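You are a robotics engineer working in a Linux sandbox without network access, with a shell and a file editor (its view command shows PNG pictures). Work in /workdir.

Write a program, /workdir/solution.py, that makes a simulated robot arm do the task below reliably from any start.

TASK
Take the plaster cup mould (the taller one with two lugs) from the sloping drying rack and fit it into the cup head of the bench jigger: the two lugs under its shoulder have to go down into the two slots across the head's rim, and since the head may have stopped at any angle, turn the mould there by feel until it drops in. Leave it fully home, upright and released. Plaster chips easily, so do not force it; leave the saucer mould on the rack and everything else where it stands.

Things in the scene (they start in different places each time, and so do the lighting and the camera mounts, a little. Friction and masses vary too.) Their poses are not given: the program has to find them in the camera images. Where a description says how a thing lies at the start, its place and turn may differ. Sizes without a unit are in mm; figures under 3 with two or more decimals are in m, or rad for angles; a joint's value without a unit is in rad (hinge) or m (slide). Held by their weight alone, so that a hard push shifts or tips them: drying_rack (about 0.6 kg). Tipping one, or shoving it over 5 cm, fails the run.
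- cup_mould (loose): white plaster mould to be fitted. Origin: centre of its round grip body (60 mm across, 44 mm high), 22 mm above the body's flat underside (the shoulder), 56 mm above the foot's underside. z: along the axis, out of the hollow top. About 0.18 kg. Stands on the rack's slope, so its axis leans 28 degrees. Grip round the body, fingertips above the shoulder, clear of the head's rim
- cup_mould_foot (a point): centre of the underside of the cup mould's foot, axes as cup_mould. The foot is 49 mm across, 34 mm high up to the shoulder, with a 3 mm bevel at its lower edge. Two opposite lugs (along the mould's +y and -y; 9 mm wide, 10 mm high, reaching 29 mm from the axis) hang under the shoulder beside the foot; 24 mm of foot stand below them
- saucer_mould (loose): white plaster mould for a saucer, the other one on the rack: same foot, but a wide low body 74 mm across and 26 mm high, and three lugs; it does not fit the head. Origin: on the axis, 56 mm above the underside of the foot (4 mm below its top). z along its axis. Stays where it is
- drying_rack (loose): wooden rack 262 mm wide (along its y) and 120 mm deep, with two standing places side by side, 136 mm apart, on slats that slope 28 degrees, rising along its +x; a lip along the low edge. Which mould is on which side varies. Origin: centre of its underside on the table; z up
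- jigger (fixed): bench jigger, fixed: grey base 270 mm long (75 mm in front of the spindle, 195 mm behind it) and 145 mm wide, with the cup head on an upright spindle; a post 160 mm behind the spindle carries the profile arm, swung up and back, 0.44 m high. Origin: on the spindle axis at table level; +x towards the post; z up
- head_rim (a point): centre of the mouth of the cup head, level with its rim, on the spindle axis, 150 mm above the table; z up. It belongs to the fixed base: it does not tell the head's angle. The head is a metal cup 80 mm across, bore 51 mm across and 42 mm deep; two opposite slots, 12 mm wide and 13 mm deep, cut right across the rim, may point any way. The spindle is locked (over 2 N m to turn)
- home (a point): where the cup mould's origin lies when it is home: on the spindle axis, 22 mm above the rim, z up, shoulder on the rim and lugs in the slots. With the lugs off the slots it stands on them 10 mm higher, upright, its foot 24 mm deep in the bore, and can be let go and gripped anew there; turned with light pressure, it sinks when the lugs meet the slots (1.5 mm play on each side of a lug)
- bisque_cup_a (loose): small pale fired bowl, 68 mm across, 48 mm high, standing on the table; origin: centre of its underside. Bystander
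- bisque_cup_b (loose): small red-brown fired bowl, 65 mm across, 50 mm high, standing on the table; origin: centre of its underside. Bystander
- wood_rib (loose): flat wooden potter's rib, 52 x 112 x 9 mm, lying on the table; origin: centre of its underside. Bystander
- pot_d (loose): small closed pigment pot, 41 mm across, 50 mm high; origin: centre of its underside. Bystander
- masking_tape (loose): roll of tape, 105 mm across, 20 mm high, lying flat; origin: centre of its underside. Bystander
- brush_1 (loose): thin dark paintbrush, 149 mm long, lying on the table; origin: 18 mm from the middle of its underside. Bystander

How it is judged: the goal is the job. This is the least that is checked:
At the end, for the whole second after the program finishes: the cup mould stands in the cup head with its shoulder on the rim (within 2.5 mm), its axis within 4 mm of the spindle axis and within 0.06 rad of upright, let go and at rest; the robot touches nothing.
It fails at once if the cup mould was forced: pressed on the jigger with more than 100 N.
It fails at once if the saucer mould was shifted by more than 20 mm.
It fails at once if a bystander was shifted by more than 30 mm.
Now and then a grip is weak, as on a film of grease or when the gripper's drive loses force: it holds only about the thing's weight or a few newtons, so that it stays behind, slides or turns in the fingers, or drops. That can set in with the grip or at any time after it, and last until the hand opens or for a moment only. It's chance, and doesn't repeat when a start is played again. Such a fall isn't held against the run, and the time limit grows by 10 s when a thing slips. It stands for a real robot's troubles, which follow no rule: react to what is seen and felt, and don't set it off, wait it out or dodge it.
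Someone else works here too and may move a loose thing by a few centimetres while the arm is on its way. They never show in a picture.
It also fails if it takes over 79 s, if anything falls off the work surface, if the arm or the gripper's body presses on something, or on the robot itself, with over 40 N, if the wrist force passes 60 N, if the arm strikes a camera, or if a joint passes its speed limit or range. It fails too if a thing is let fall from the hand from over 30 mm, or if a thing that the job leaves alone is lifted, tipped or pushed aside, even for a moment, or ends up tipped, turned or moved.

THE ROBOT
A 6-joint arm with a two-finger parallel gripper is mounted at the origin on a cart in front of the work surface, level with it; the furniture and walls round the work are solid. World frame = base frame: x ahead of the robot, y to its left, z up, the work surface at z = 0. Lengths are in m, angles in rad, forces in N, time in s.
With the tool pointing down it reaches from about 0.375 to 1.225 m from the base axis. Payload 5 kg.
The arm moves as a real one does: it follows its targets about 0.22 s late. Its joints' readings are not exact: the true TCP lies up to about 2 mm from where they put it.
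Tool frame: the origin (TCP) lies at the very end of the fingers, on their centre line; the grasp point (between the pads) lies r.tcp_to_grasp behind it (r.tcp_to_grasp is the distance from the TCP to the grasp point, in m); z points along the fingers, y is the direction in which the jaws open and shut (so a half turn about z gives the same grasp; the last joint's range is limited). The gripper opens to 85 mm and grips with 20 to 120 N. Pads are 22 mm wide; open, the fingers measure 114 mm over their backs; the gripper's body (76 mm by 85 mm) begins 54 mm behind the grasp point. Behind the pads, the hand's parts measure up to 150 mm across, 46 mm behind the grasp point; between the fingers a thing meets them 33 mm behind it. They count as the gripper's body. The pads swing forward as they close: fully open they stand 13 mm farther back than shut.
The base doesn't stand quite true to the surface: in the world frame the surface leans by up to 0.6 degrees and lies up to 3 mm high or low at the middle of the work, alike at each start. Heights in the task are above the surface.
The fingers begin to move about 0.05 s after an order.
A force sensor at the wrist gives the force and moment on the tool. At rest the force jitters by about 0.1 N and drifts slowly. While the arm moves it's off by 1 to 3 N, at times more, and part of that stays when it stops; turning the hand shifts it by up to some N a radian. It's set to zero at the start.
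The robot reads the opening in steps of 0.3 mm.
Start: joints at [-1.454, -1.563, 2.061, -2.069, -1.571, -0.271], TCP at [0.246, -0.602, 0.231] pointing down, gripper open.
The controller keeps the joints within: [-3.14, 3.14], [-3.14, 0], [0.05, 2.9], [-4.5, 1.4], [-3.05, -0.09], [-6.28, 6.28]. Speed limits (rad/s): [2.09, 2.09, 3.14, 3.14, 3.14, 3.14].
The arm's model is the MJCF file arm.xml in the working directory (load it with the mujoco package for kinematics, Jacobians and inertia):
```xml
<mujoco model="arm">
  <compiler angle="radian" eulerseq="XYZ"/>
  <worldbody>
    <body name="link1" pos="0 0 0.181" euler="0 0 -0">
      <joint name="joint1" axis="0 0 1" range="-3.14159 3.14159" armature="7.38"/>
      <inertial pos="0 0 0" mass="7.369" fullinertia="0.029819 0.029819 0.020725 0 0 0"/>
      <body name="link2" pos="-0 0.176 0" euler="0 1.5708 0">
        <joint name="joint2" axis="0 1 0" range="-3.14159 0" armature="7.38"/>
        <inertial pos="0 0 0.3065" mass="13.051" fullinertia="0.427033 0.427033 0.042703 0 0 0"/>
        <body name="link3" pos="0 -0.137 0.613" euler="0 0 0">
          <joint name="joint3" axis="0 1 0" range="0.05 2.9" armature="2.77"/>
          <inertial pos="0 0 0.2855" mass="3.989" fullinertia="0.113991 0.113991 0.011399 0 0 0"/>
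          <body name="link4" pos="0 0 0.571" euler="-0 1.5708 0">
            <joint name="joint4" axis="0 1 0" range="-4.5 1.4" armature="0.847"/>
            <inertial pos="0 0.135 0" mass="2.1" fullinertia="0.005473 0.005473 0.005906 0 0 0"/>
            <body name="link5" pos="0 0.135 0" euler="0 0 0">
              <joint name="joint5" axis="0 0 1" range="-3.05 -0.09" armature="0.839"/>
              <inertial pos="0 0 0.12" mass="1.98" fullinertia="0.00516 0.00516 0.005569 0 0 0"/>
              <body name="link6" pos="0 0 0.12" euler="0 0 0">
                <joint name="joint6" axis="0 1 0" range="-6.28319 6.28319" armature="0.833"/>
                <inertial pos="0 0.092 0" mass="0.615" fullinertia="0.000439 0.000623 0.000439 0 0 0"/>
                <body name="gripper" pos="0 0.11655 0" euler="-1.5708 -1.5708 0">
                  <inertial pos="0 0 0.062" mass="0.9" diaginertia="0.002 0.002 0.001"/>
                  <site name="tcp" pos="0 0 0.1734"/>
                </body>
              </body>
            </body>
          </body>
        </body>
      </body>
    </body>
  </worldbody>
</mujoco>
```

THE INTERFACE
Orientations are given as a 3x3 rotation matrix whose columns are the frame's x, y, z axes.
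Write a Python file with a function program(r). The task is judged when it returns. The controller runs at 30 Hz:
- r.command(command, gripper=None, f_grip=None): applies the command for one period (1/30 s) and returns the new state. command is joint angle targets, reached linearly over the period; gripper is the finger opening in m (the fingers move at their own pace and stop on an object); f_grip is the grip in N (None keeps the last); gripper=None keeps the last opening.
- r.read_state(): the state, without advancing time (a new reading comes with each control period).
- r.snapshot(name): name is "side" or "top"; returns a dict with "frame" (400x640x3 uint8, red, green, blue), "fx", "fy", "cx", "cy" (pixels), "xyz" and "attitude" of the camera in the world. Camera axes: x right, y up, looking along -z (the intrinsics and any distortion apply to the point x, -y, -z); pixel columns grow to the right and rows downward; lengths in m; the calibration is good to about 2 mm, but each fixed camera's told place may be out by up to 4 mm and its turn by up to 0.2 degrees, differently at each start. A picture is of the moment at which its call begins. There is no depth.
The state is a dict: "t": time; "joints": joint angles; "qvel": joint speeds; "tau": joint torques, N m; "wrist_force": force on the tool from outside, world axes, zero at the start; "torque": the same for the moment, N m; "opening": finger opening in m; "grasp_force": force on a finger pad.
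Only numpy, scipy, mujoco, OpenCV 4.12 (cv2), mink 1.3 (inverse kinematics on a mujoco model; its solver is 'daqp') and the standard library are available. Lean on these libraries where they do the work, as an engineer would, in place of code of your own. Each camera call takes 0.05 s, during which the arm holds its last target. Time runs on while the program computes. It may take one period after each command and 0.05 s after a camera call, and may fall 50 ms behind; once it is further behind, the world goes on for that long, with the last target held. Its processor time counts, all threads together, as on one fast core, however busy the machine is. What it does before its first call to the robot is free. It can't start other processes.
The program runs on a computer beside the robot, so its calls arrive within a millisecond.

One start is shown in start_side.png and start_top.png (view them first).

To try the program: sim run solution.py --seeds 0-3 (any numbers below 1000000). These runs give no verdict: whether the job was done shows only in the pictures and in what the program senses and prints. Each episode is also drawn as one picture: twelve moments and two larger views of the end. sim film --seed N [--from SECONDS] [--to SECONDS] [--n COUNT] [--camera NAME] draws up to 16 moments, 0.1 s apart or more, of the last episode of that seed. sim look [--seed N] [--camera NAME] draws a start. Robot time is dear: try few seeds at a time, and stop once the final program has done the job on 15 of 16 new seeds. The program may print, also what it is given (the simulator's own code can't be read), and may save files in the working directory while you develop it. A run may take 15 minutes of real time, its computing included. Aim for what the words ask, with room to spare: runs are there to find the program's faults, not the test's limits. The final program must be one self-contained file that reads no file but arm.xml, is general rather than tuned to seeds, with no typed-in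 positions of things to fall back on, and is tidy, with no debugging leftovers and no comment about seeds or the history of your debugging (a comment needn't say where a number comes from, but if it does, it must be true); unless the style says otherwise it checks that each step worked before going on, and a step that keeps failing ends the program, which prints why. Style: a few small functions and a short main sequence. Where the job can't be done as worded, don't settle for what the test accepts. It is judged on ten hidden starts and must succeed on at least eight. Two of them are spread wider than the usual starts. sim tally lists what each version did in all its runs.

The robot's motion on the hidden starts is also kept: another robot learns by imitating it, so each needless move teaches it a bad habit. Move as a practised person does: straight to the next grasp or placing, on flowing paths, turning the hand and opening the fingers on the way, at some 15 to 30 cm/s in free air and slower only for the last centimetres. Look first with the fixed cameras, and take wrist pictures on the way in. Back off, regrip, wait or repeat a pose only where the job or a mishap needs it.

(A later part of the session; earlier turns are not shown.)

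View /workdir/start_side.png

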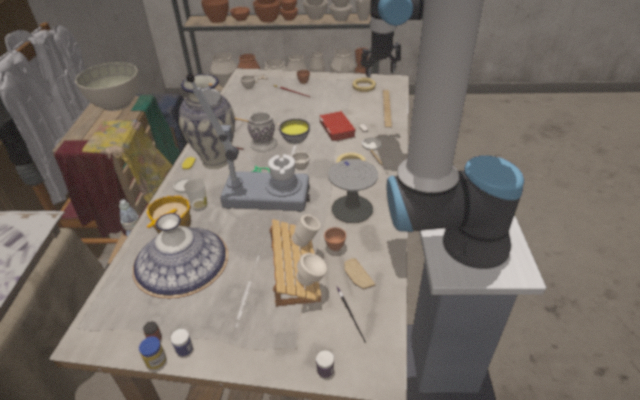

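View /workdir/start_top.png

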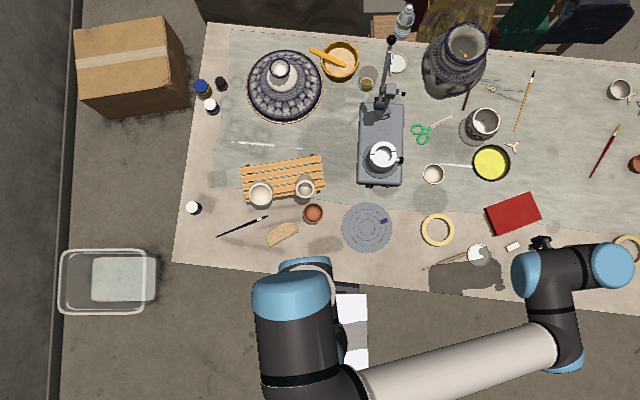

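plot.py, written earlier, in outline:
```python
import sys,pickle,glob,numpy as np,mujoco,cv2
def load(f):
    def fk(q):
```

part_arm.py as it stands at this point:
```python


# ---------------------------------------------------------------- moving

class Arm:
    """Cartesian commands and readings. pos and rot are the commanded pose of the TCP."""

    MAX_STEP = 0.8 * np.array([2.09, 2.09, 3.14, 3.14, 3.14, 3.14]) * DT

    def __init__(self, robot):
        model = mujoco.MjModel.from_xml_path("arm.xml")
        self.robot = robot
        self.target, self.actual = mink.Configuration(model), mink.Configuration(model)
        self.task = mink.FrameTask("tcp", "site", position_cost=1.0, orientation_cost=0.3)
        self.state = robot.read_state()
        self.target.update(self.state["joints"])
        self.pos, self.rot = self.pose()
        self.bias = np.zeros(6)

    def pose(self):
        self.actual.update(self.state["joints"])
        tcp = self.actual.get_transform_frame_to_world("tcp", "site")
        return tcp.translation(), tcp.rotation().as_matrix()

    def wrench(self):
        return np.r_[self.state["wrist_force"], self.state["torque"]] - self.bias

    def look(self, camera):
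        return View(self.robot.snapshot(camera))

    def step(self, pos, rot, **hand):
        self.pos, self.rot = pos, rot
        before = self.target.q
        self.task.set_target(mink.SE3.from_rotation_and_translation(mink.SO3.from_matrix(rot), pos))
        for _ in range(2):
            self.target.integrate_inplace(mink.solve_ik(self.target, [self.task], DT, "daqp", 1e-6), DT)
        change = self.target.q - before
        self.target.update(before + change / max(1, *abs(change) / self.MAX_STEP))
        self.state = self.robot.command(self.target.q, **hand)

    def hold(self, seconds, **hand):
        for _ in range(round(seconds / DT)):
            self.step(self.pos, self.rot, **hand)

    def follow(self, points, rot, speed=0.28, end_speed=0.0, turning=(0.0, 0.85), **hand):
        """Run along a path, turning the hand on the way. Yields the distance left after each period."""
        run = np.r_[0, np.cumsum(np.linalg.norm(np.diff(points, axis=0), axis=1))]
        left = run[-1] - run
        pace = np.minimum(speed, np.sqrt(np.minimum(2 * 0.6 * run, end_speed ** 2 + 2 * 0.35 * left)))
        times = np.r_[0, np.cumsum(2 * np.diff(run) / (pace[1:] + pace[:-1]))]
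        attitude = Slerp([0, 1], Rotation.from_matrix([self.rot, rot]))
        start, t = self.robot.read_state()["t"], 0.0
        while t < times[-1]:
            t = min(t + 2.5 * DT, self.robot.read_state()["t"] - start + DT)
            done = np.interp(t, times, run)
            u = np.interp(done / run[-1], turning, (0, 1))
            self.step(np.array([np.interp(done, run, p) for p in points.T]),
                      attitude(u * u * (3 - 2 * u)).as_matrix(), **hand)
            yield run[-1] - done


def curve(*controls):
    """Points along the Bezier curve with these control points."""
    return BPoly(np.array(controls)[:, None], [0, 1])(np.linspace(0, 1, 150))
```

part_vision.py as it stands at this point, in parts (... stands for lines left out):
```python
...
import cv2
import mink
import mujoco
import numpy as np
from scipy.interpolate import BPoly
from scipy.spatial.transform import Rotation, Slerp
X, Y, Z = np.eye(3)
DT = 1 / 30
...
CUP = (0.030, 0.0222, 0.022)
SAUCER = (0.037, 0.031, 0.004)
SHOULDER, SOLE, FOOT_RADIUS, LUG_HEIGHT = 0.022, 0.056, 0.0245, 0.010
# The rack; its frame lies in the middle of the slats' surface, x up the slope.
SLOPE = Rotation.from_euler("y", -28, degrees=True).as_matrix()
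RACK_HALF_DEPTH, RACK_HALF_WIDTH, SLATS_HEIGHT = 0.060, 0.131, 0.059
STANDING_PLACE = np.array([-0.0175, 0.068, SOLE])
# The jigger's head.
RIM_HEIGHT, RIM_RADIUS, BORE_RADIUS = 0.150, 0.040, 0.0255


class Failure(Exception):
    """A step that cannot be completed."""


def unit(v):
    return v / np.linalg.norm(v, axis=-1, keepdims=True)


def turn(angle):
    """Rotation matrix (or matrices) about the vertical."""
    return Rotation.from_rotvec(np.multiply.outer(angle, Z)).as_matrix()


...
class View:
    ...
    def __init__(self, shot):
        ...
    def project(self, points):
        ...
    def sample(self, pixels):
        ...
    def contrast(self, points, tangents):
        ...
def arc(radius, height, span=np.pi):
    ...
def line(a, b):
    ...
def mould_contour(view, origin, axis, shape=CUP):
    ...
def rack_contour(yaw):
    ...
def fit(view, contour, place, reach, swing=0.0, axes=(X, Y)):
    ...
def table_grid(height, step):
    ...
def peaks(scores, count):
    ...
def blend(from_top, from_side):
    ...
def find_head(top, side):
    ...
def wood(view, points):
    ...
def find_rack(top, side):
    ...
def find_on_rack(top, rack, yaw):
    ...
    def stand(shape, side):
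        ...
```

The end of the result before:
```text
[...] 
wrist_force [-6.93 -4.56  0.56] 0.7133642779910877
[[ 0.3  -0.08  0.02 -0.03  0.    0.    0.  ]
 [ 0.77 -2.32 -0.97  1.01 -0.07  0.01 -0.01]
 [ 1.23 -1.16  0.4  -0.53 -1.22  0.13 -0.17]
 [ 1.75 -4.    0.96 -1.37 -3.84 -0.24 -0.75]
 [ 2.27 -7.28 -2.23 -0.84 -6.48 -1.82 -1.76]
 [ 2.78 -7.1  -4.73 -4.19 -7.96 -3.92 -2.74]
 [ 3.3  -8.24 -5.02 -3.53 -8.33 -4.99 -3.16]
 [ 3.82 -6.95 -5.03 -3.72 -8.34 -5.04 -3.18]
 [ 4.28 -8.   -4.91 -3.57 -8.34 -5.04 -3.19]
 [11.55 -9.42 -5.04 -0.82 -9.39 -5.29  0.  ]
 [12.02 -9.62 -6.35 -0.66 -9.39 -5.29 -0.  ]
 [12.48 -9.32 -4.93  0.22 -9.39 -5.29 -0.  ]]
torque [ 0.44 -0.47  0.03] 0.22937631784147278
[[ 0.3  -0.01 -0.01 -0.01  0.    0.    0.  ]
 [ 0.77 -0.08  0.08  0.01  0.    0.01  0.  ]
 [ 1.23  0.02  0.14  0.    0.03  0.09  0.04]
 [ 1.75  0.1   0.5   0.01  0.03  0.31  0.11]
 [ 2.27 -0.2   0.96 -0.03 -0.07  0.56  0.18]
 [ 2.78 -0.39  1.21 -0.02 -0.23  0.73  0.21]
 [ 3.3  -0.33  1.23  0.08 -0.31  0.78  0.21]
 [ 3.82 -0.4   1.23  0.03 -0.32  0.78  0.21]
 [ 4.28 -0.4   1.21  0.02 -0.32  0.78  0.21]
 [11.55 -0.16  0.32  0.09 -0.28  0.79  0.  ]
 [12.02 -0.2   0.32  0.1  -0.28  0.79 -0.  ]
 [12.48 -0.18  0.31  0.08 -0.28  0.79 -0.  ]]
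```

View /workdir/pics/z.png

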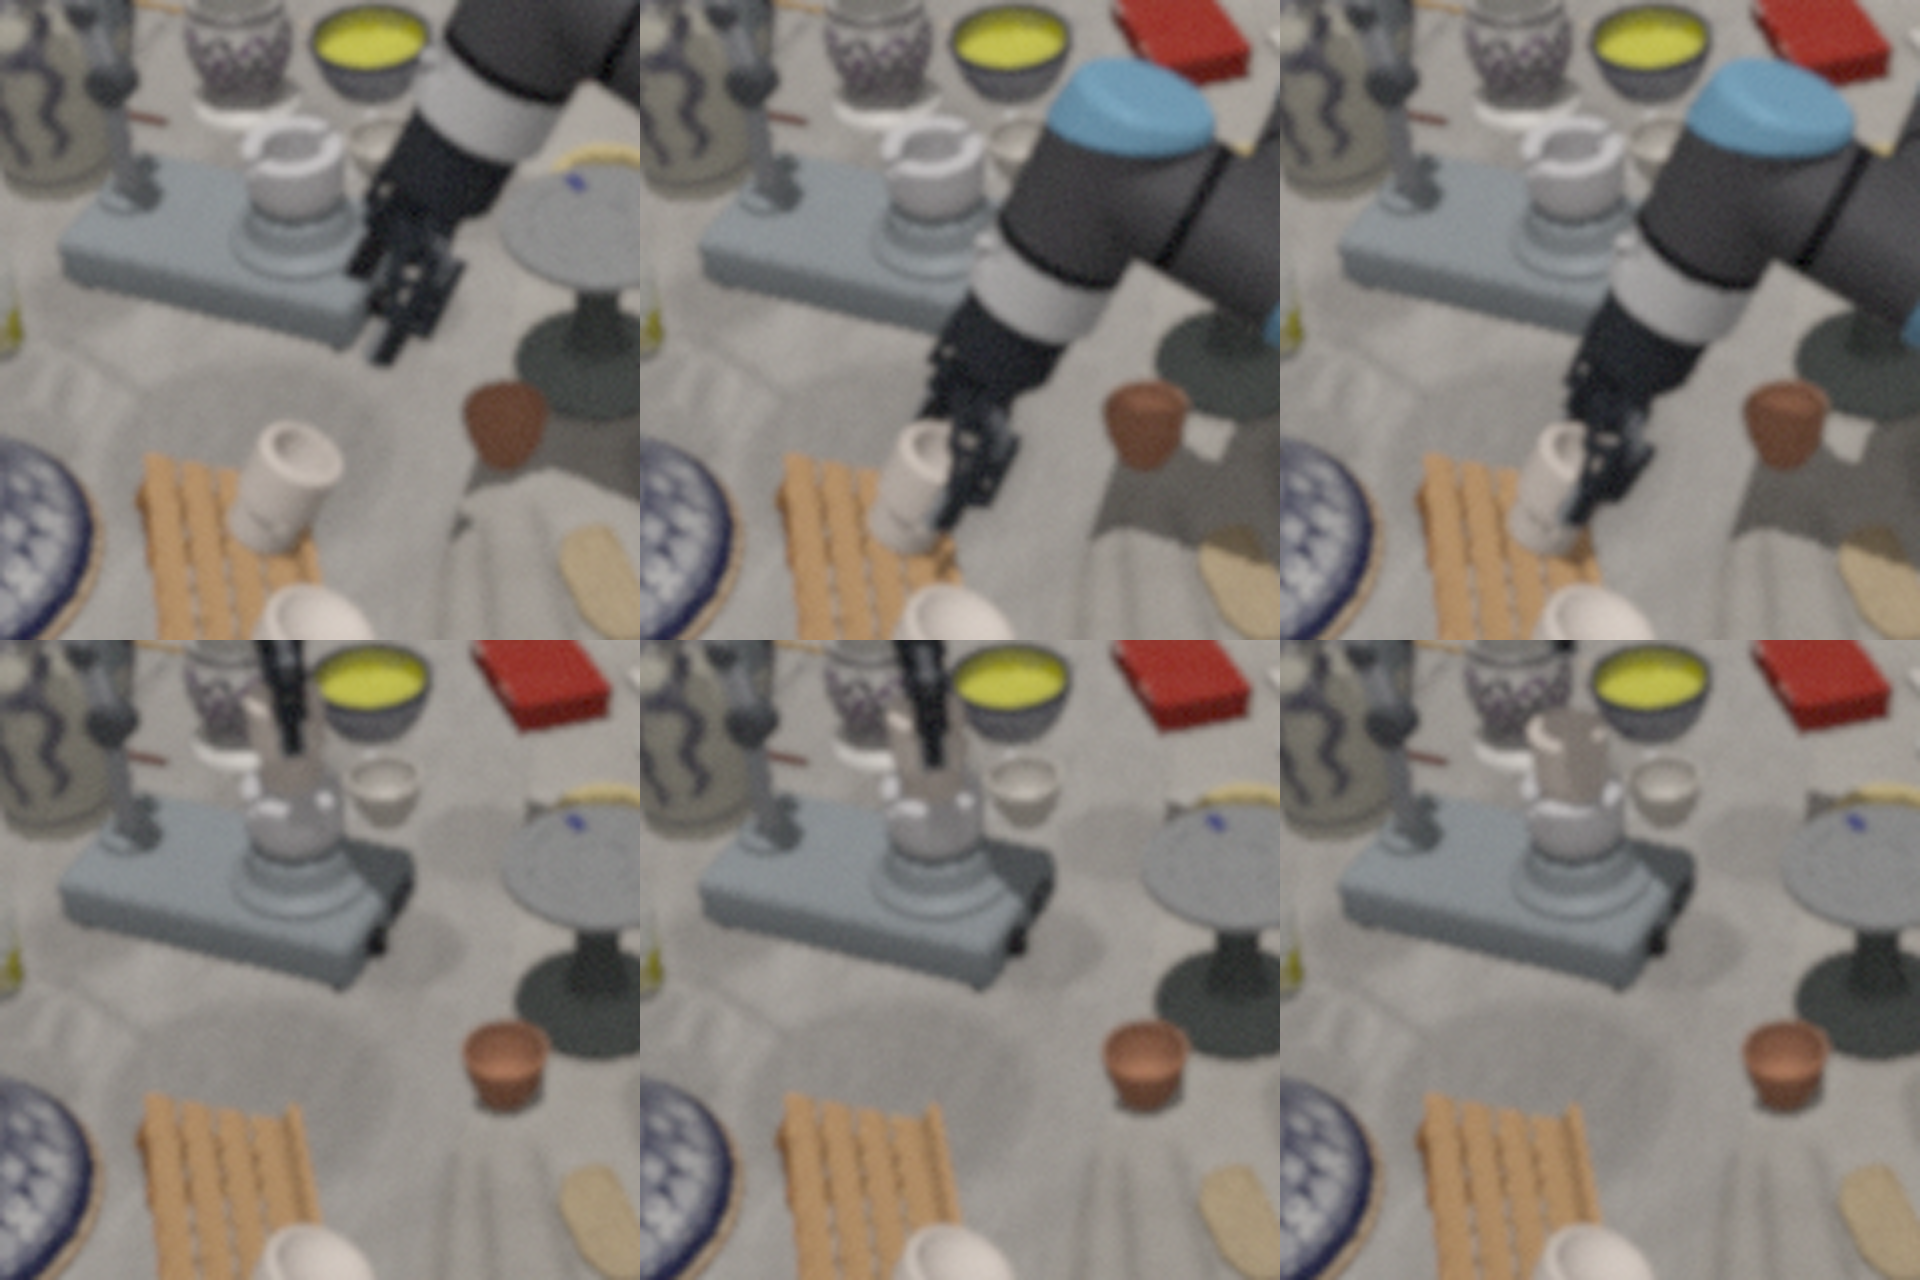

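```bash
cd /workdir; cat > part_arm.py <<'E'


# ---------------------------------------------------------------- moving

class Arm:
    """Cartesian commands and readings. pos and rot are the commanded pose of the TCP."""

    MAX_STEP = 0.8 * np.array([2.09, 2.09, 3.14, 3.14, 3.14, 3.14]) * DT

    def __init__(self, robot):
        model = mujoco.MjModel.from_xml_path("arm.xml")
        self.target, self.actual = mink.Configuration(model), mink.Configuration(model)
        self.task = mink.FrameTask("tcp", "site", position_cost=1.0, orientation_cost=0.3)
        self.robot = robot
        self.state = robot.read_state()
        self.target.update(self.state["joints"])
        self.pos, self.rot = self.pose()
        self.start_rot = self.rot
        self.zero = np.zeros(6)
        self.offset = np.zeros(3)
        self.sums = np.c_[np.eye(3), np.zeros(3)]

    def pose(self):
        """The measured position and attitude of the TCP."""
        self.actual.update(self.state["joints"])
        tcp = self.actual.get_transform_frame_to_world("tcp", "site")
        return tcp.translation(), tcp.rotation().as_matrix()

    def wrench(self):
        """Contact force and moment: the reading less an offset that turns with the hand and a zero."""
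        turned = (self.pose()[1] - self.start_rot) @ self.offset
        return np.r_[self.state["wrist_force"] - turned, self.state["torque"]] - self.zero

    def tare(self):
        """In free air, refine the sensor's offset (least squares) and let its zero follow the reading."""
        turned = self.pose()[1] - self.start_rot
        self.sums += turned.T @ np.c_[turned, self.state["wrist_force"]]
        self.offset = np.linalg.solve(self.sums[:, :3], self.sums[:, 3])
        self.zero += 0.15 * self.wrench()

    def look(self, camera):
        return View(self.robot.snapshot(camera))

    def step(self, pos, rot, **hand):
        """Command a TCP pose for one period."""
        self.pos, self.rot = pos, rot
        before = self.target.q
        self.task.set_target(mink.SE3.from_rotation_and_translation(mink.SO3.from_matrix(rot), pos))
        for _ in range(2):
            self.target.integrate_inplace(mink.solve_ik(self.target, [self.task], DT, "daqp", 1e-6), DT)
        change = self.target.q - before
        self.target.update(before + change / max(1, *abs(change) / self.MAX_STEP))
        self.state = self.robot.command(self.target.q, **hand)

    def hold(self, seconds, **hand):
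        for _ in range(round(seconds / DT)):
            self.step(self.pos, self.rot, **hand)

    def halt(self):
        """Stop where the arm is, rather than at the target that runs ahead of it."""
        self.step(*self.pose())

    def follow(self, points, rot, turning=(0.0, 0.85), creep=(0.0, 0.0), **hand):
        """Run along a path through free air, yielding the distance left after each period.

        The hand turns to rot over the given share of the path. creep is the length and
        speed of a slow last stretch; without one the path ends at rest.
        """
        run = np.r_[0, np.cumsum(np.linalg.norm(np.diff(points, axis=0), axis=1))]
        braking = creep[1] ** 2 + 2 * DECELERATION * np.maximum(run[-1] - run - creep[0], 0)
        pace = np.minimum(SPEED, np.sqrt(np.minimum(2 * ACCELERATION * run, braking)))
        times = np.r_[0, np.cumsum(2 * np.diff(run) / (pace[1:] + pace[:-1]))]
        attitude = Slerp([0, 1], Rotation.from_matrix([self.rot, rot]))
        start, t = self.robot.read_state()["t"], 0.0
        while t < times[-1]:
            t = min(t + 2.5 * DT, self.robot.read_state()["t"] - start + DT)
            done = np.interp(t, times, run)
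            share = np.interp(done / run[-1], turning, (0, 1))
            self.step(np.array([np.interp(done, run, p) for p in points.T]),
                      attitude(share * share * (3 - 2 * share)).as_matrix(), **hand)
            self.tare()
            yield run[-1] - done

    def feel(self, press, slide=0.0, spin=0.0):
        """One period of bearing down with press newtons, yielding sideways; returns the wrench."""
        wrench = self.wrench()
        velocity = GIVE * (wrench[:3] - press * Z)
        if wrench[2] < TOUCH:
            velocity[2] = -SINK_SPEED
        velocity = np.clip(velocity + slide, -SINK_SPEED, SINK_SPEED)
        self.step(self.pos + velocity * DT, turn(spin * DT) @ self.rot)
        return self.wrench()


def path(*legs):
    """Points along a chain of Bezier curves; each leg lists its control points."""
    u = np.linspace(0, 1, 150)
    curves = [BPoly(np.array(leg)[:, None], [0, 1])(u) for leg in legs]
    return np.concatenate([curves[0]] + [c[1:] for c in curves[1:]])
E
python - <<'E'
s=open('/workdir/part_vision.py').read()
s=s.replace('''0.040, 0.0255
''','''0.040, 0.0255

SPEED, ACCELERATION, DECELERATION = 0.28, 0.6, 0.35
SINK_SPEED = 0.014  # while feeling for a contact
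GIVE = 0.00025      # m/s per newton of contact force
TOUCH, PRESS, GRIP = 3.0, 9.0, 40.0
OPEN = 0.085
GRIP_HEIGHT = 0.003  # of the grasp point over the mould's origin
SENSOR_TO_SOLE = 0.30
''')
open('/workdir/part_vision.py','w').write(s)
E
cat > exp2.py <<'E'

OFF=np.zeros(3)
def program(r):
    arm=Arm(r); top,side=arm.look('top'),arm.look('side')
    H=find_head(top,side); head=blend(*H); rack,yaw=find_rack(top,side); cup0,_=find_on_rack(top,rack,yaw)
    fr=turn(yaw)@SLOPE; ax=fr[:,2]
    cs=fit(side,mould_contour(side,cup0,ax),cup0,.02)[0]; cup=blend(cup0,cs)
    note(head,cup,yaw,H[1]-H[0],cs-cup0)
    rot=max((fr*[1,-1,-1],fr*[-1,1,-1]),key=lambda R:np.trace(R.T@arm.rot))
    g=cup+ax*(GRIP_HEIGHT-r.tcp_to_grasp)
    pts=path([arm.pos,arm.pos+.3*(g-arm.pos)*[1,1,0]+[.1,0,.1],g+ax*.22,g+ax*.06],[g+ax*.06,g])
    marks=[.6,.4,.25,.15,.08]
    for left in arm.follow(pts,rot):
        if marks and left<marks[0]:
            marks.pop(0); v=arm.look('side'); d=fit(v,mould_contour(v,cs,ax),cs,.04)[0]-cs
            if np.linalg.norm(d)>.003:
                note('MOVED',left,d); arm.halt(); arm.hold(.5); arm.look('top'); arm.look('side'); return
    arm.hold(.25,gripper=.078)
    for o in np.arange(.078,.056,-.0012): arm.step(arm.pos,arm.rot,gripper=o,f_grip=GRIP)
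    arm.hold(.15,gripper=0.)
    note(arm.state['opening'],arm.state['grasp_force'],arm.offset)
    up=turn(yaw)@fr.T@rot
    over=head+Z*(SOLE+GRIP_HEIGHT-r.tcp_to_grasp)+OFF
    pts=path([g,g+ax*.025],[g+ax*.025,g+ax*.08,g+ax*.06+Z*.18,over+Z*.11,over+Z*.02],[over+Z*.02,over+Z*.003])
    for left in arm.follow(pts,up,turning=(.1,.8),creep=(.006,SINK_SPEED)):
        if arm.state['opening']<.05:
            note('LOST',left); arm.halt(); arm.hold(1.5); arm.look('top'); arm.look('side'); return
    w=arm.wrench(); touched=False
    for i in range(300):
        h=arm.pose()[0][2]-over[2]; slide=0.
        if w[2]>TOUCH:
            if not touched: note('touch',arm.pose()[0]-over,w); arm.pos=arm.pos+Z*.0015
            touched=True
            if h<-.015: break
            c=np.array([-w[4]-SENSOR_TO_SOLE*w[0],w[3]-SENSOR_TO_SOLE*w[1],0])/w[2]
            slide=-.004*unit(c)
        elif w[2]<1: touched=False
        w=.5*w+.5*arm.feel(PRESS,slide)
    note('in',i,arm.pose()[0]-over,w)
    pressed=False; spin=0.
    for i in range(300):
        spin=min(.55,spin+.06)
        w=arm.feel(PRESS,spin=spin)
        if abs(w[5])>.5 or (pressed and w[2]<TOUCH): break
        pressed|=w[2]>6
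    note('caught',i,arm.pose()[0]-over,w); arm.rot=turn(.02)@arm.pose()[1]; n=0
    for i in range(100):
        w=arm.feel(PRESS,spin=.2*w[5]); n=n+1 if w[2]>7 else 0
        if n>5: break
    note('down',i,arm.pose()[0]-over,w)
    for i in range(40):
        w=arm.feel(PRESS,spin=.2)
        if abs(w[5])>.5: break
    note('twist',i,arm.pose()[0]-over,w); arm.rot=arm.pose()[1]
    arm.hold(.3,gripper=.085)
    for _ in arm.follow(path([arm.pos,arm.pos+Z*.08]),arm.rot): pass
    arm.hold(.3); arm.look('side')
E
cat part_vision.py part_arm.py exp2.py logger.py > dev.py; sim run dev.py --seeds 1-3 && python plot.py -1 4 30
```

View /workdir/pics/plot.png

```text
seed 1: ran (16.92 s, 0.22 s of it while the program computed)
  peaks (forces smoothed over 0.04 s; joint_speed as a share of its limit): {'wrist_N': 37.24, 'joint_speed': 0.43}
  printed:
    0.32 [ 0.5771 -0.1458  0.15  ] [0.4801 0.1191 0.1001] 0.33915926535897933 [ 0.0034 -0.0097  0.    ] [ 0.0022 -0.0078  0.    ]
    5.10 0.059199999999999996 40.961769819259644 [ 4.4796 -2.8121  0.4034]
    8.40 touch [-0.      0.0001 -0.0035] [-1.2534  1.0739  5.8243  0.4434  0.4003  0.0132]
    10.97 touch [ 0.0007 -0.0028 -0.0235] [-1.2607  1.6821  8.5125  0.2754  0.3607  0.0081]
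    10.97 in 97 [ 0.0007 -0.0028 -0.0235] [-1.2607  1.6821  8.5125  0.2754  0.3607  0.0081]
    12.37 caught 41 [ 0.0009 -0.0028 -0.0236] [ 3.9851 -1.4567  0.3346 -0.4316 -1.2475 -0.0119]
    13.40 down 30 [ 0.002  -0.0033 -0.0336] [-10.1632   5.8032  37.155    1.8555   3.4435   0.0044]
    14.10 twist 20 [ 0.0011 -0.0028 -0.0333] [ 0.357  -1.7863  8.5888 -0.6496  0.1068 -0.9723]
    /workdir/logs/1799221706620120963.pkl
seed 2: stopped at 15.41 s: the force at the wrist passed 60 N (15.41 s, 0.19 s of it while the program computed)
  peaks (forces smoothed over 0.04 s; joint_speed as a share of its limit): {'wrist_N': 60.76, 'joint_speed': 0.41}
  printed:
    0.29 [ 0.5613 -0.0918  0.15  ] [0.5282 0.2719 0.1004] 0.15006451023931955 [0.0019 0.01   0.    ] [0.     0.0069 0.    ]
    5.64 0.059199999999999996 42.078237533569336 [ 1.2922 -1.5309 -0.1501]
    9.31 touch [-0.0001  0.     -0.0054] [-0.5554  0.0156  3.9101  0.0768  0.1533 -0.0003]
    11.64 touch [ 0.0003 -0.0026 -0.0254] [-1.5672  1.6522  8.0144  0.1739  0.3516 -0.035 ]
    11.64 in 94 [ 0.0003 -0.0026 -0.0254] [-1.5672  1.6522  8.0144  0.1739  0.3516 -0.035 ]
    14.34 caught 80 [-0.002   0.0001 -0.0254] [-3.6717  2.7679  2.699   0.6305  1.0314 -0.0391]
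    /workdir/logs/1799221707322459707.pkl
seed 3: ran (20.68 s, 0.18 s of it while the program computed)
  peaks (forces smoothed over 0.04 s; joint_speed as a share of its limit): {'wrist_N': 36.56, 'joint_speed': 0.32}
  printed:
    0.28 [ 0.5678 -0.1721  0.15  ] [0.5596 0.1693 0.1004] 0.8065080409572782 [-0.0003 -0.0047  0.    ] [ 0.0006 -0.0013  0.    ]
    5.27 0.059199999999999996 41.50472044944763 [-0.5145 -1.5424 -0.4275]
    8.57 touch [-0.0001  0.0001 -0.0016] [-0.5169  1.3279  3.2265  0.2824  0.1394  0.0017]
    11.20 touch [-0.0019  0.0033 -0.0218] [-1.2385  0.6745  5.6911 -0.0467  0.3182 -0.005 ]
    11.20 in 95 [-0.0019  0.0033 -0.0218] [-1.2385  0.6745  5.6911 -0.0467  0.3182 -0.005 ]
    16.23 caught 150 [ 0.0018  0.0046 -0.0221] [ 3.2868  1.626   2.2337  0.6679 -0.7816 -0.0459]
    17.27 down 30 [ 0.0029  0.0043 -0.0321] [-9.291   6.0505 34.0752  1.4372  2.5564 -0.0409]
    17.87 twist 17 [ 0.0023  0.005  -0.0317] [10.5734  1.8754  3.5724  0.1192 -3.1902 -0.8518]
    /workdir/logs/1799221708466998882.pkl
seed 1 drawn, picture: /workdir/pics/film_28_1.png
seed 2 drawn, picture: /workdir/pics/film_28_2.png
seed 3 drawn, picture: /workdir/pics/film_28_3.png
3 run
```

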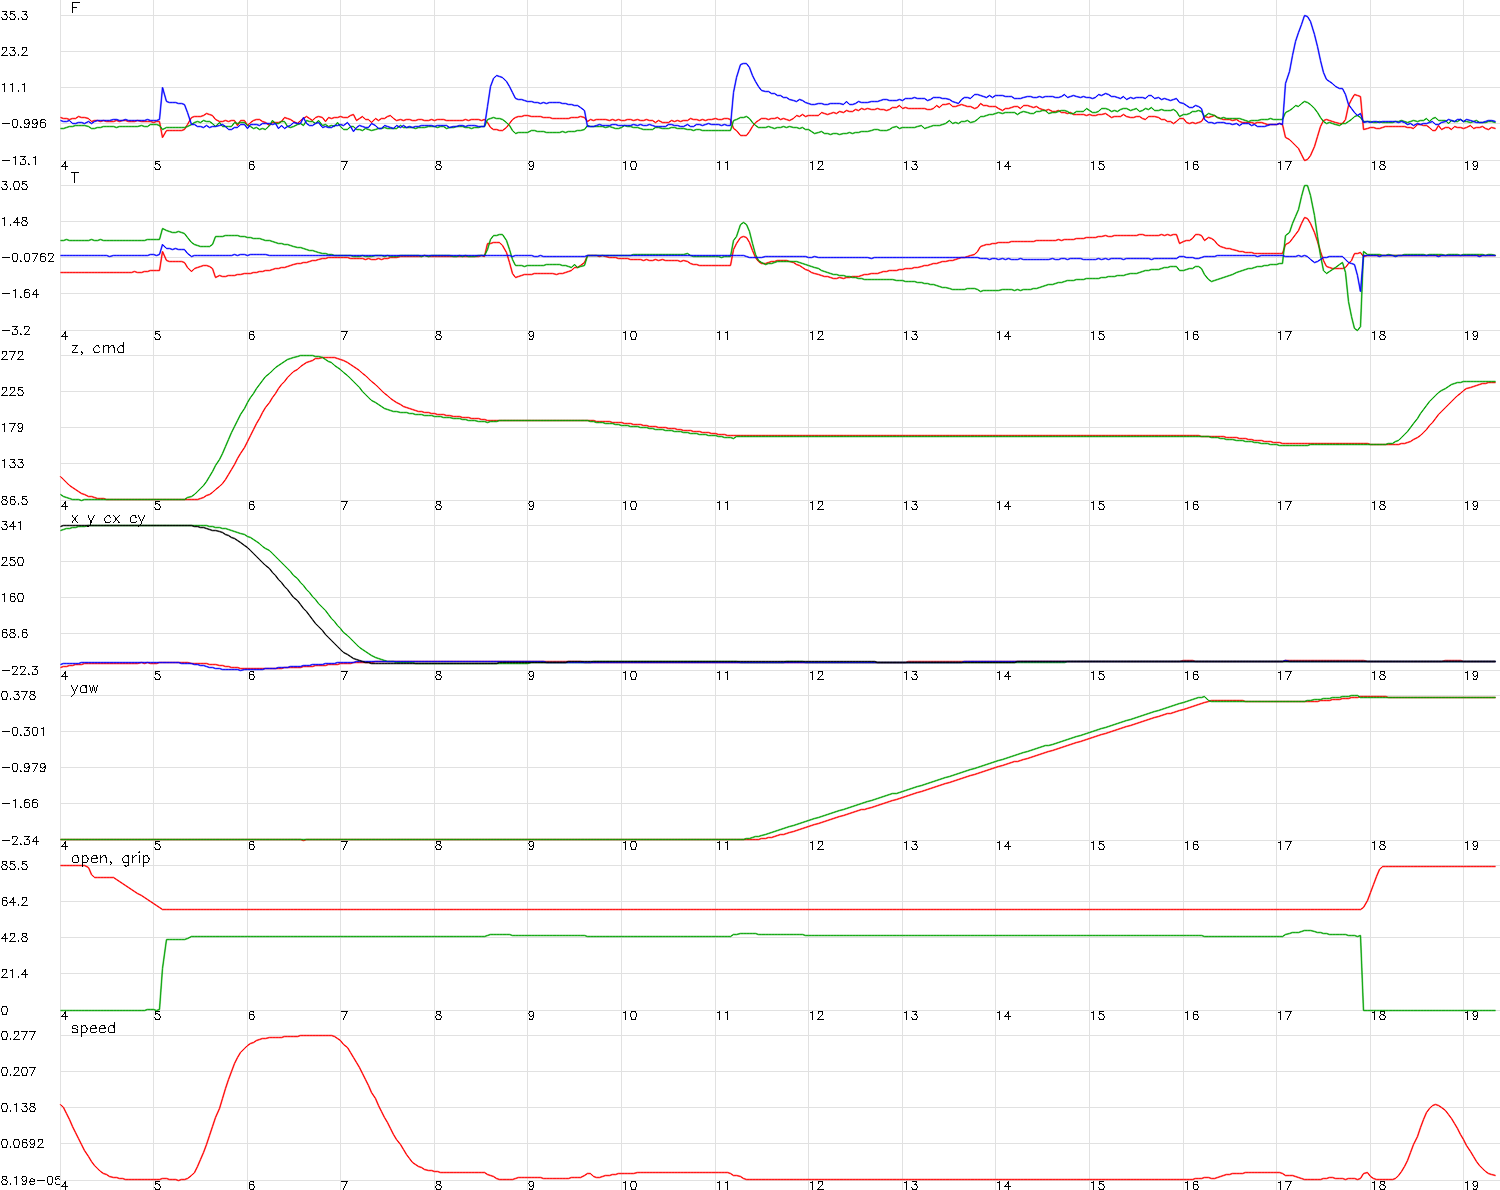

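```bash
cd /workdir; cat > a2.py <<'E'
from plot import *
np.set_printoptions(suppress=True,precision=2,linewidth=200)
F=sorted(glob.glob('logs/*.pkl'))
def show(i,a,b,st=1):
  L,_=load(F[i]); t=L['t']; k=np.where((t>a)&(t<b))[0]; z=k[0]
  for i in k[::st]: print('%.2f'%t[i],(L['p'][i]-L['p'][z])*1e3,(L['c'][i]-L['p'][z])*1e3,L['wrist_force'][i]-L['wrist_force'][z],L['torque'][i]-L['torque'][z],L['opening'][i]*1e3//.1/10,L['grasp_force'][i]//.1/10)
  print()
if __name__=='__main__':
  show(-3,4.65,5.05);show(-2,5.2,5.6);show(-1,4.8,5.2); show(-2,15.0,15.5); show(-3,8.3,9.8); show(-2,9.2,10.5,2)
E
python a2.py
```

```text
4.67 [0. 0. 0. 0.] [ 0.03  0.01 -0.05  0.01] [0. 0. 0.] [0. 0. 0.] 68.6 0.0
4.70 [ 0.01  0.   -0.01  0.01] [ 0.03  0.01 -0.05  0.01] [-0.15  0.02  0.  ] [-0.01  0.01 -0.  ] 67.4 0.0
4.73 [ 0.01  0.   -0.02  0.02] [ 0.03  0.01 -0.05  0.01] [ 0.05  0.06 -0.02] [-0.01 -0.01  0.  ] 66.3 0.0
4.77 [ 0.03 -0.02 -0.01  0.  ] [ 0.03  0.01 -0.05  0.01] [ 0.4   0.13 -0.11] [-0.05 -0.04 -0.02] 65.1 0.0
4.80 [ 0.05 -0.02 -0.    0.03] [ 0.03  0.01 -0.05  0.01] [0.37 0.03 0.34] [-0.05 -0.03 -0.02] 63.9 0.0
4.83 [ 0.07 -0.03  0.01  0.03] [ 0.03  0.01 -0.05  0.01] [ 0.36 -0.11  0.19] [-0.06 -0.02 -0.02] 62.7 0.0
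4.87 [ 0.08 -0.04  0.01  0.04] [ 0.03  0.01 -0.05  0.01] [ 0.6  -0.26  0.06] [-0.08 -0.03 -0.03] 61.5 0.0
4.90 [ 0.08 -0.04  0.    0.03] [ 0.03  0.01 -0.05  0.01] [ 0.3  -0.26  0.32] [-0.06 -0.04 -0.03] 60.3 0.0
4.93 [ 0.11 -0.03  0.04  0.08] [ 0.03  0.01 -0.05  0.01] [-6.31 -1.74 12.  ] [0.1  0.12 0.13] 59.4 24.5
4.97 [ 0.23 -0.05  0.18  0.22] [ 0.03  0.01 -0.05  0.01] [-4.2  -0.76  7.74] [0.14 0.24 0.18] 59.1 40.9
5.00 [ 0.23 -0.04  0.19  0.23] [ 0.03  0.01 -0.05  0.01] [-4.29 -1.22  7.79] [0.07 0.19 0.12] 59.1 40.9
5.03 [ 0.23 -0.04  0.2   0.25] [ 0.03  0.01 -0.05  0.01] [-3.92 -0.99  7.47] [0.08 0.16 0.11] 59.1 40.9

5.21 [0. 0. 0. 0.] [ 0.03  0.01 -0.06  0.  ] [0. 0. 0.] [0. 0. 0.] 68.6 0.0
5.24 [-0.    0.   -0.02 -0.  ] [ 0.03  0.01 -0.06  0.  ] [-0.01  0.16 -0.26] [0.01 0.01 0.  ] 67.4 0.0
5.28 [ 0.02  0.   -0.02  0.01] [ 0.03  0.01 -0.06  0.  ] [-0.01  0.02 -0.02] [ 0.01 -0.    0.01] 66.3 0.0
5.31 [ 0.01  0.   -0.03 -0.01] [ 0.03  0.01 -0.06  0.  ] [-0.01  0.34 -0.03] [-0.   -0.01 -0.  ] 65.1 0.0
5.34 [ 0.03 -0.02 -0.03  0.  ] [ 0.03  0.01 -0.06  0.  ] [ 0.1  -0.28  0.04] [-0.05 -0.02 -0.04] 63.9 0.0
5.38 [ 0.04 -0.01 -0.03 -0.01] [ 0.03  0.01 -0.06  0.  ] [ 0.11  0.13 -0.15] [-0.02 -0.01 -0.02] 62.7 0.0
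5.41 [ 0.03 -0.01 -0.04 -0.02] [ 0.03  0.01 -0.06  0.  ] [0.02 0.15 0.04] [-0.03 -0.   -0.01] 61.5 0.0
5.44 [ 0.04 -0.01 -0.03 -0.01] [ 0.03  0.01 -0.06  0.  ] [-0.1   0.09  0.1 ] [-0.03 -0.   -0.02] 60.3 0.0
5.47 [ 0.05  0.01 -0.   -0.  ] [ 0.03  0.01 -0.06  0.  ] [-2.47 -0.01  7.1 ] [ 0.13 -0.28  0.02] 59.4 25.5
5.51 [0.15 0.04 0.13 0.  ] [ 0.03  0.01 -0.06  0.  ] [-1.88  0.07  3.45] [ 0.01  0.01 -0.01] 59.1 42.1
5.54 [0.15 0.05 0.14 0.02] [ 0.03  0.01 -0.06  0.  ] [-2.3   0.02  4.02] [ 0.04  0.01 -0.01] 59.1 42.0
5.58 [0.16 0.06 0.15 0.01] [ 0.03  0.01 -0.06  0.  ] [-2.11 -0.01  4.  ] [ 0.04 -0.01 -0.  ] 59.1 42.0

4.83 [0. 0. 0. 0.] [ 0.02  0.03 -0.06  0.  ] [0. 0. 0.] [0. 0. 0.] 68.6 0.0
4.87 [ 0.01  0.01 -0.01 -0.  ] [ 0.02  0.03 -0.06  0.  ] [-0.09  0.06  0.21] [ 0.   -0.02 -0.  ] 67.4 0.0
4.90 [ 0.    0.01 -0.03 -0.01] [ 0.02  0.03 -0.06  0.  ] [-0.2  -0.13  0.16] [ 0.01 -0.01  0.03] 66.3 0.0
4.93 [ 0.01  0.01 -0.03 -0.  ] [ 0.02  0.03 -0.06  0.  ] [-0.27 -0.18  0.25] [0.01 0.04 0.03] 65.1 0.1
4.97 [ 0.    0.04 -0.04  0.  ] [ 0.02  0.03 -0.06  0.  ] [-0.28  0.41  0.17] [0.07 0.03 0.04] 63.9 0.0
5.00 [-0.01  0.05 -0.05  0.01] [ 0.02  0.03 -0.06  0.  ] [-0.42  0.36 -0.05] [0.06 0.03 0.05] 62.7 0.0
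5.03 [ 0.    0.05 -0.04  0.01] [ 0.02  0.03 -0.06  0.  ] [-0.22  0.49  0.04] [0.1  0.03 0.03] 61.5 0.0
5.07 [ 0.01  0.05 -0.04  0.01] [ 0.02  0.03 -0.06  0.  ] [-0.16  0.24  0.25] [0.07 0.03 0.05] 60.3 0.0
5.10 [ 0.04  0.05 -0.01  0.05] [ 0.02  0.03 -0.06  0.  ] [-5.53 -1.22 11.15] [0.91 0.49 0.48] 59.4 24.2
5.13 [0.15 0.07 0.13 0.21] [ 0.02  0.03 -0.06  0.  ] [-3.02 -0.48  6.44] [0.49 0.4  0.31] 59.1 41.4
5.17 [0.16 0.06 0.15 0.22] [ 0.02  0.03 -0.06  0.  ] [-3.33 -0.51  5.92] [0.47 0.39 0.29] 59.1 41.5

15.01 [0. 0. 0. 0.] [ 0.06 -0.03 -2.81  0.74] [0. 0. 0.] [0. 0. 0.] 59.1 43.5
15.04 [-0.    0.01 -0.46  0.1 ] [ 0.06 -0.03 -3.28  0.91] [-0.09 -0.13 -0.08] [-0.01  0.   -0.01] 59.1 43.5
15.07 [-0.01  0.01 -0.92  0.22] [ 0.05 -0.03 -3.75  1.03] [ 0.07  0.21 -0.14] [0.01 0.02 0.01] 59.1 43.5
15.11 [-0.01  0.01 -1.38  0.29] [ 0.05 -0.02 -4.21  1.25] [-0.54  0.41 -0.11] [0.01 0.01 0.01] 59.1 43.5
15.14 [-0.02  0.01 -1.86  0.4 ] [ 0.04 -0.02 -4.68  1.49] [0.05 0.18 0.08] [ 0.01 -0.   -0.  ] 59.1 43.5
15.18 [-0.02  0.01 -2.31  0.57] [ 0.03 -0.01 -5.15  1.63] [-0.42  0.33 -0.31] [ 0.    0.   -0.02] 59.1 43.5
15.21 [-0.03  0.02 -2.78  0.72] [ 0.02 -0.01 -5.61  1.68] [ 0.15  0.39 -0.34] [0.01 0.   0.01] 59.1 43.5
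15.24 [-0.01  0.02 -3.23  0.89] [ 0.02 -0.   -6.08  1.9 ] [-3.09  1.87 11.11] [ 0.25  0.57 -0.01] 59.1 44.6
15.28 [ 0.17 -0.07 -3.36  1.05] [-0.01  0.02 -6.06  2.  ] [-15.03   7.56  26.97] [ 1.8   4.04 -0.18] 59.1 46.0
15.31 [ 0.23 -0.08 -3.48  1.23] [-0.14  0.08 -5.91  0.96] [-23.46  11.1   40.33] [ 2.67  6.48 -0.27] 59.1 47.3
15.34 [ 0.27 -0.1  -3.55  1.39] [-0.34  0.18 -5.64 -0.67] [-29.27  13.47  49.06] [ 3.26  8.16 -0.33] 59.1 48.2
15.38 [ 0.3  -0.12 -3.59  1.37] [-0.59  0.29 -5.31 -2.71] [-32.6   14.68  53.96] [ 3.52  9.1  -0.35] 59.1 48.6

8.33 [0. 0. 0. 0.] [ 0.09 -0.04 -2.81 -0.01] [0. 0. 0.] [0. 0. 0.] 59.1 43.2
8.37 [ 0.   -0.   -0.46  0.01] [ 0.09 -0.04 -3.27 -0.01] [-0.31 -0.01  0.31] [ 0.01 -0.    0.01] 59.1 43.2
8.40 [ 0.04 -0.01 -0.88  0.  ] [ 0.09 -0.04 -3.74 -0.01] [-2.17  1.99 11.03] [0.86 0.8  0.03] 59.1 44.2
8.43 [ 0.27 -0.1  -0.99  0.04] [ 0.1  -0.16 -2.22 -0.01] [-4.16  3.24 16.99] [1.29 1.42 0.06] 59.1 44.7
8.47 [ 0.47 -0.21 -1.06  0.06] [ 0.11 -0.25 -2.15 -0.01] [-5.05  3.54 20.42] [1.53 1.7  0.05] 59.1 45.1
8.50 [ 0.61 -0.29 -1.07  0.08] [ 0.12 -0.35 -2.06 -0.01] [-5.   3.7 20.9] [1.56 1.73 0.08] 59.1 45.1
8.53 [ 0.69 -0.35 -1.07  0.08] [ 0.13 -0.44 -1.96 -0.01] [-5.29  3.7  20.74] [1.58 1.7  0.07] 59.1 45.1
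8.57 [ 0.72 -0.38 -1.08  0.11] [ 0.12 -0.53 -1.86 -0.01] [-5.44  4.13 20.46] [1.71 1.73 0.07] 59.1 45.1
8.60 [ 0.72 -0.42 -1.07  0.11] [ 0.11 -0.63 -1.76 -0.01] [-5.39  4.75 20.06] [1.84 1.72 0.08] 59.1 45.0
8.63 [ 0.71 -0.44 -1.06  0.13] [ 0.09 -0.72 -1.67 -0.01] [-5.21  5.01 19.62] [1.94 1.65 0.06] 59.1 45.0
8.67 [ 0.71 -0.49 -1.04  0.13] [ 0.07 -0.81 -1.57 -0.01] [-4.07  4.49 17.56] [1.74 1.28 0.04] 59.1 45.0
8.70 [ 0.69 -0.53 -1.02  0.14] [ 0.06 -0.9  -1.5  -0.01] [-3.76  4.91 16.82] [1.87 1.2  0.04] 59.1 45.0
8.73 [ 0.67 -0.57 -1.    0.16] [ 0.04 -0.99 -1.43 -0.01] [-2.49  4.53 14.98] [1.73 0.87 0.02] 59.1 44.8
8.77 [ 0.64 -0.62 -0.99  0.15] [ 0.05 -1.09 -1.38 -0.01] [-1.77  4.46 14.18] [1.7  0.65 0.01] 59.1 44.6
8.80 [ 0.61 -0.67 -0.97  0.16] [ 0.07 -1.18 -1.34 -0.01] [-1.28  4.39 12.59] [1.61 0.4  0.  ] 59.1 44.4
8.83 [ 0.6  -0.74 -0.95  0.15] [ 0.07 -1.27 -1.31 -0.01] [-0.55  3.92 11.41] [ 1.42  0.16 -0.01] 59.1 44.2
8.87 [ 0.58 -0.84 -0.93  0.14] [ 0.07 -1.37 -1.28 -0.01] [-0.13  3.21  9.99] [ 1.19 -0.02 -0.01] 59.1 44.1
8.90 [ 0.56 -0.94 -0.91  0.13] [ 0.05 -1.48 -1.27 -0.01] [0.21 2.92 9.03] [ 1.06 -0.1  -0.02] 59.1 44.0
8.93 [ 0.52 -1.03 -0.91  0.11] [ 0.03 -1.59 -1.27 -0.01] [0.19 2.72 8.14] [ 0.98 -0.14 -0.02] 59.1 43.9
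8.97 [ 0.5  -1.12 -0.9   0.1 ] [-0.01 -1.69 -1.28 -0.01] [0.4  2.52 7.74] [ 0.91 -0.15 -0.02] 59.1 43.9
9.00 [ 0.47 -1.21 -0.9   0.1 ] [-0.05 -1.79 -1.29 -0.01] [0.45 2.44 7.34] [ 0.87 -0.16 -0.03] 59.1 43.8
9.03 [ 0.43 -1.31 -0.9   0.09] [-0.09 -1.9  -1.3  -0.01] [0.66 2.21 6.89] [ 0.86 -0.16 -0.02] 59.1 43.8
9.07 [ 0.4  -1.4  -0.91  0.07] [-0.09 -2.01 -1.31 -0.01] [0.52 2.51 6.7 ] [ 0.84 -0.18 -0.02] 59.1 43.8
9.10 [ 0.37 -1.49 -0.92  0.07] [-0.12 -2.12 -1.33 -0.01] [0.6  2.3  6.44] [ 0.84 -0.21 -0.03] 59.1 43.8
9.13 [ 0.34 -1.59 -0.92  0.08] [-0.15 -2.23 -1.35 -0.01] [0.63 2.32 6.32] [ 0.84 -0.21 -0.03] 59.1 43.8
9.17 [ 0.31 -1.69 -0.93  0.08] [-0.18 -2.34 -1.37 -0.01] [0.76 2.01 6.01] [ 0.8  -0.26 -0.03] 59.1 43.7
9.20 [ 0.28 -1.79 -0.95  0.07] [-0.2  -2.45 -1.39 -0.01] [1.1  2.32 5.96] [ 0.81 -0.3  -0.03] 59.1 43.7
9.23 [ 0.25 -1.88 -0.97  0.08] [-0.21 -2.57 -1.42 -0.01] [1.2  2.57 5.84] [ 0.87 -0.33 -0.02] 59.1 43.7
9.27 [ 0.22 -1.99 -0.99  0.08] [-0.2  -2.68 -1.44 -0.01] [1.53 2.13 4.75] [ 0.67 -0.43 -0.02] 59.1 43.6
9.30 [ 0.19 -2.1  -1.03  0.07] [-0.18 -2.79 -1.48 -0.01] [1.72 2.1  4.27] [ 0.64 -0.49 -0.01] 59.1 43.5
9.33 [ 0.15 -2.22 -1.07  0.07] [-0.15 -2.91 -1.51 -0.01] [2.14 1.13 2.79] [ 0.32 -0.68 -0.01] 59.1 43.4
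9.37 [ 0.1  -2.36 -1.15  0.04] [-0.25 -2.96 -1.56 -0.01] [ 3.08 -0.85  0.03] [-0.3  -1.02  0.  ] 59.1 43.3
9.40 [ 0.07 -2.48 -1.22  0.02] [-0.23 -2.97 -2.03 -0.01] [3.18 0.15 0.1 ] [-0.06 -1.08 -0.01] 59.1 43.3
9.43 [ 0.07 -2.57 -1.28  0.01] [-0.2  -2.97 -2.5  -0.01] [3.35 0.82 0.83] [ 0.16 -1.06 -0.02] 59.1 43.2
9.47 [ 0.07 -2.64 -1.35  0.03] [-0.17 -2.96 -2.96 -0.01] [3.43 0.95 0.96] [ 0.2  -1.09 -0.01] 59.1 43.2
9.50 [ 0.08 -2.72 -1.48  0.04] [-0.15 -2.95 -3.43 -0.01] [3.54 0.8  0.91] [ 0.17 -1.12 -0.02] 59.1 43.2
9.53 [ 0.1  -2.78 -1.67  0.05] [-0.12 -2.95 -3.9  -0.01] [3.42 0.76 1.08] [ 0.15 -1.15  0.  ] 59.1 43.2
9.57 [ 0.11 -2.84 -1.91  0.03] [-0.09 -2.94 -4.36 -0.01] [3.84 0.69 1.38] [ 0.14 -1.17 -0.01] 59.1 43.2
9.60 [ 0.14 -2.89 -2.2   0.04] [-0.06 -2.93 -4.83 -0.01] [3.82 0.9  1.43] [ 0.11 -1.2  -0.01] 59.1 43.2
9.63 [ 0.16 -2.92 -2.53  0.04] [-0.03 -2.92 -5.3  -0.01] [3.76 0.64 1.24] [ 0.1 -1.2 -0. ] 59.1 43.2
9.67 [ 0.17 -2.94 -2.89  0.04] [ 0.   -2.92 -5.76 -0.01] [4.08 0.52 1.26] [ 0.09 -1.2  -0.  ] 59.1 43.2
9.70 [ 0.19 -2.96 -3.28  0.03] [ 0.04 -2.91 -6.23 -0.01] [4.03 0.57 1.51] [ 0.08 -1.18  0.02] 59.1 43.2
9.73 [ 0.21 -2.96 -3.69  0.04] [ 0.07 -2.91 -6.7  -0.01] [3.89 0.59 1.49] [ 0.07 -1.18  0.01] 59.1 43.2
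9.77 [ 0.23 -2.96 -4.12  0.03] [ 0.1  -2.9  -7.16 -0.01] [3.62 0.51 1.65] [ 0.07 -1.14  0.  ] 59.1 43.2

9.21 [0. 0. 0. 0.] [ 0.09 -0.04 -2.82 -0.  ] [0. 0. 0.] [0. 0. 0.] 59.1 43.2
9.28 [-0.    0.01 -0.94 -0.01] [ 0.09 -0.04 -3.76 -0.  ] [ 0.16 -0.04  0.09] [0.02 0.01 0.01] 59.1 43.2
9.34 [ 0.23 -0.09 -1.56  0.02] [ 0.05 -0.17 -2.73 -0.  ] [-2.81  1.82 15.55] [0.76 1.03 0.03] 59.1 44.5
9.41 [ 0.67 -0.3  -1.61  0.04] [ 0.13 -0.38 -2.6  -0.  ] [-3.34  2.28 18.76] [0.98 1.11 0.02] 59.1 44.8
9.47 [ 0.8  -0.41 -1.62  0.06] [ 0.17 -0.59 -2.45 -0.  ] [-2.97  2.54 18.39] [1.12 1.02 0.01] 59.1 44.8
9.54 [ 0.83 -0.48 -1.61  0.09] [ 0.21 -0.8  -2.3  -0.  ] [-2.65  3.03 17.32] [ 1.29  0.84 -0.01] 59.1 44.7
9.61 [ 0.84 -0.59 -1.58  0.11] [ 0.21 -1.01 -2.18 -0.  ] [-1.68  3.41 15.51] [ 1.3   0.55 -0.  ] 59.1 44.7
9.68 [ 0.82 -0.72 -1.56  0.12] [ 0.23 -1.22 -2.08 -0.  ] [-0.81  3.6  13.58] [ 1.25  0.25 -0.01] 59.1 44.6
9.74 [ 0.79 -0.9  -1.54  0.1 ] [ 0.25 -1.43 -2.02 -0.  ] [ 0.18  2.59 11.31] [ 1.03  0.02 -0.02] 59.1 44.3
9.81 [ 0.76 -1.1  -1.53  0.08] [ 0.3  -1.66 -1.99 -0.  ] [0.09 2.32 9.77] [ 0.85 -0.04 -0.03] 59.1 44.1
9.88 [ 0.71 -1.29 -1.55  0.07] [ 0.29 -1.89 -1.99 -0.  ] [0.14 1.97 8.46] [ 0.75 -0.08 -0.03] 59.1 43.9
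9.94 [ 0.66 -1.49 -1.58  0.06] [ 0.25 -2.12 -2.01 -0.  ] [0.2  1.38 7.17] [ 0.61 -0.1  -0.03] 59.1 43.8
10.01 [ 0.59 -1.7  -1.65  0.06] [ 0.22 -2.37 -2.06 -0.  ] [0.45 0.43 4.83] [ 0.13 -0.22 -0.02] 59.1 43.5
10.07 [ 0.4  -1.97 -1.86 -0.03] [ 0.04 -2.48 -2.56 -0.  ] [ 1.19 -1.15  0.65] [-0.4  -0.47  0.  ] 59.1 43.4
10.14 [ 0.31 -2.15 -2.05 -0.02] [ 0.06 -2.5  -3.49 -0.  ] [ 1.06 -0.53  0.57] [-0.25 -0.37 -0.01] 59.1 43.4
10.21 [ 0.23 -2.29 -2.4  -0.02] [ 0.08 -2.51 -4.43 -0.  ] [ 0.83 -0.6   0.67] [-0.21 -0.34  0.  ] 59.1 43.4
10.28 [ 0.2  -2.4  -2.94 -0.02] [ 0.1  -2.52 -5.36 -0.  ] [ 1.02 -0.6   0.44] [-0.19 -0.34  0.01] 59.1 43.4
10.34 [ 0.17 -2.46 -3.65 -0.02] [ 0.12 -2.53 -6.29 -0.  ] [ 0.97 -0.4   0.82] [-0.19 -0.34  0.01] 59.1 43.4
10.41 [ 0.17 -2.51 -4.44 -0.03] [ 0.13 -2.54 -7.23 -0.  ] [ 0.86 -0.44  0.87] [-0.19 -0.34  0.  ] 59.1 43.4
10.47 [ 0.17 -2.53 -5.3  -0.03] [ 0.15 -2.55 -8.16 -0.  ] [ 0.72 -0.51  0.29] [-0.17 -0.33  0.01] 59.1 43.4
```

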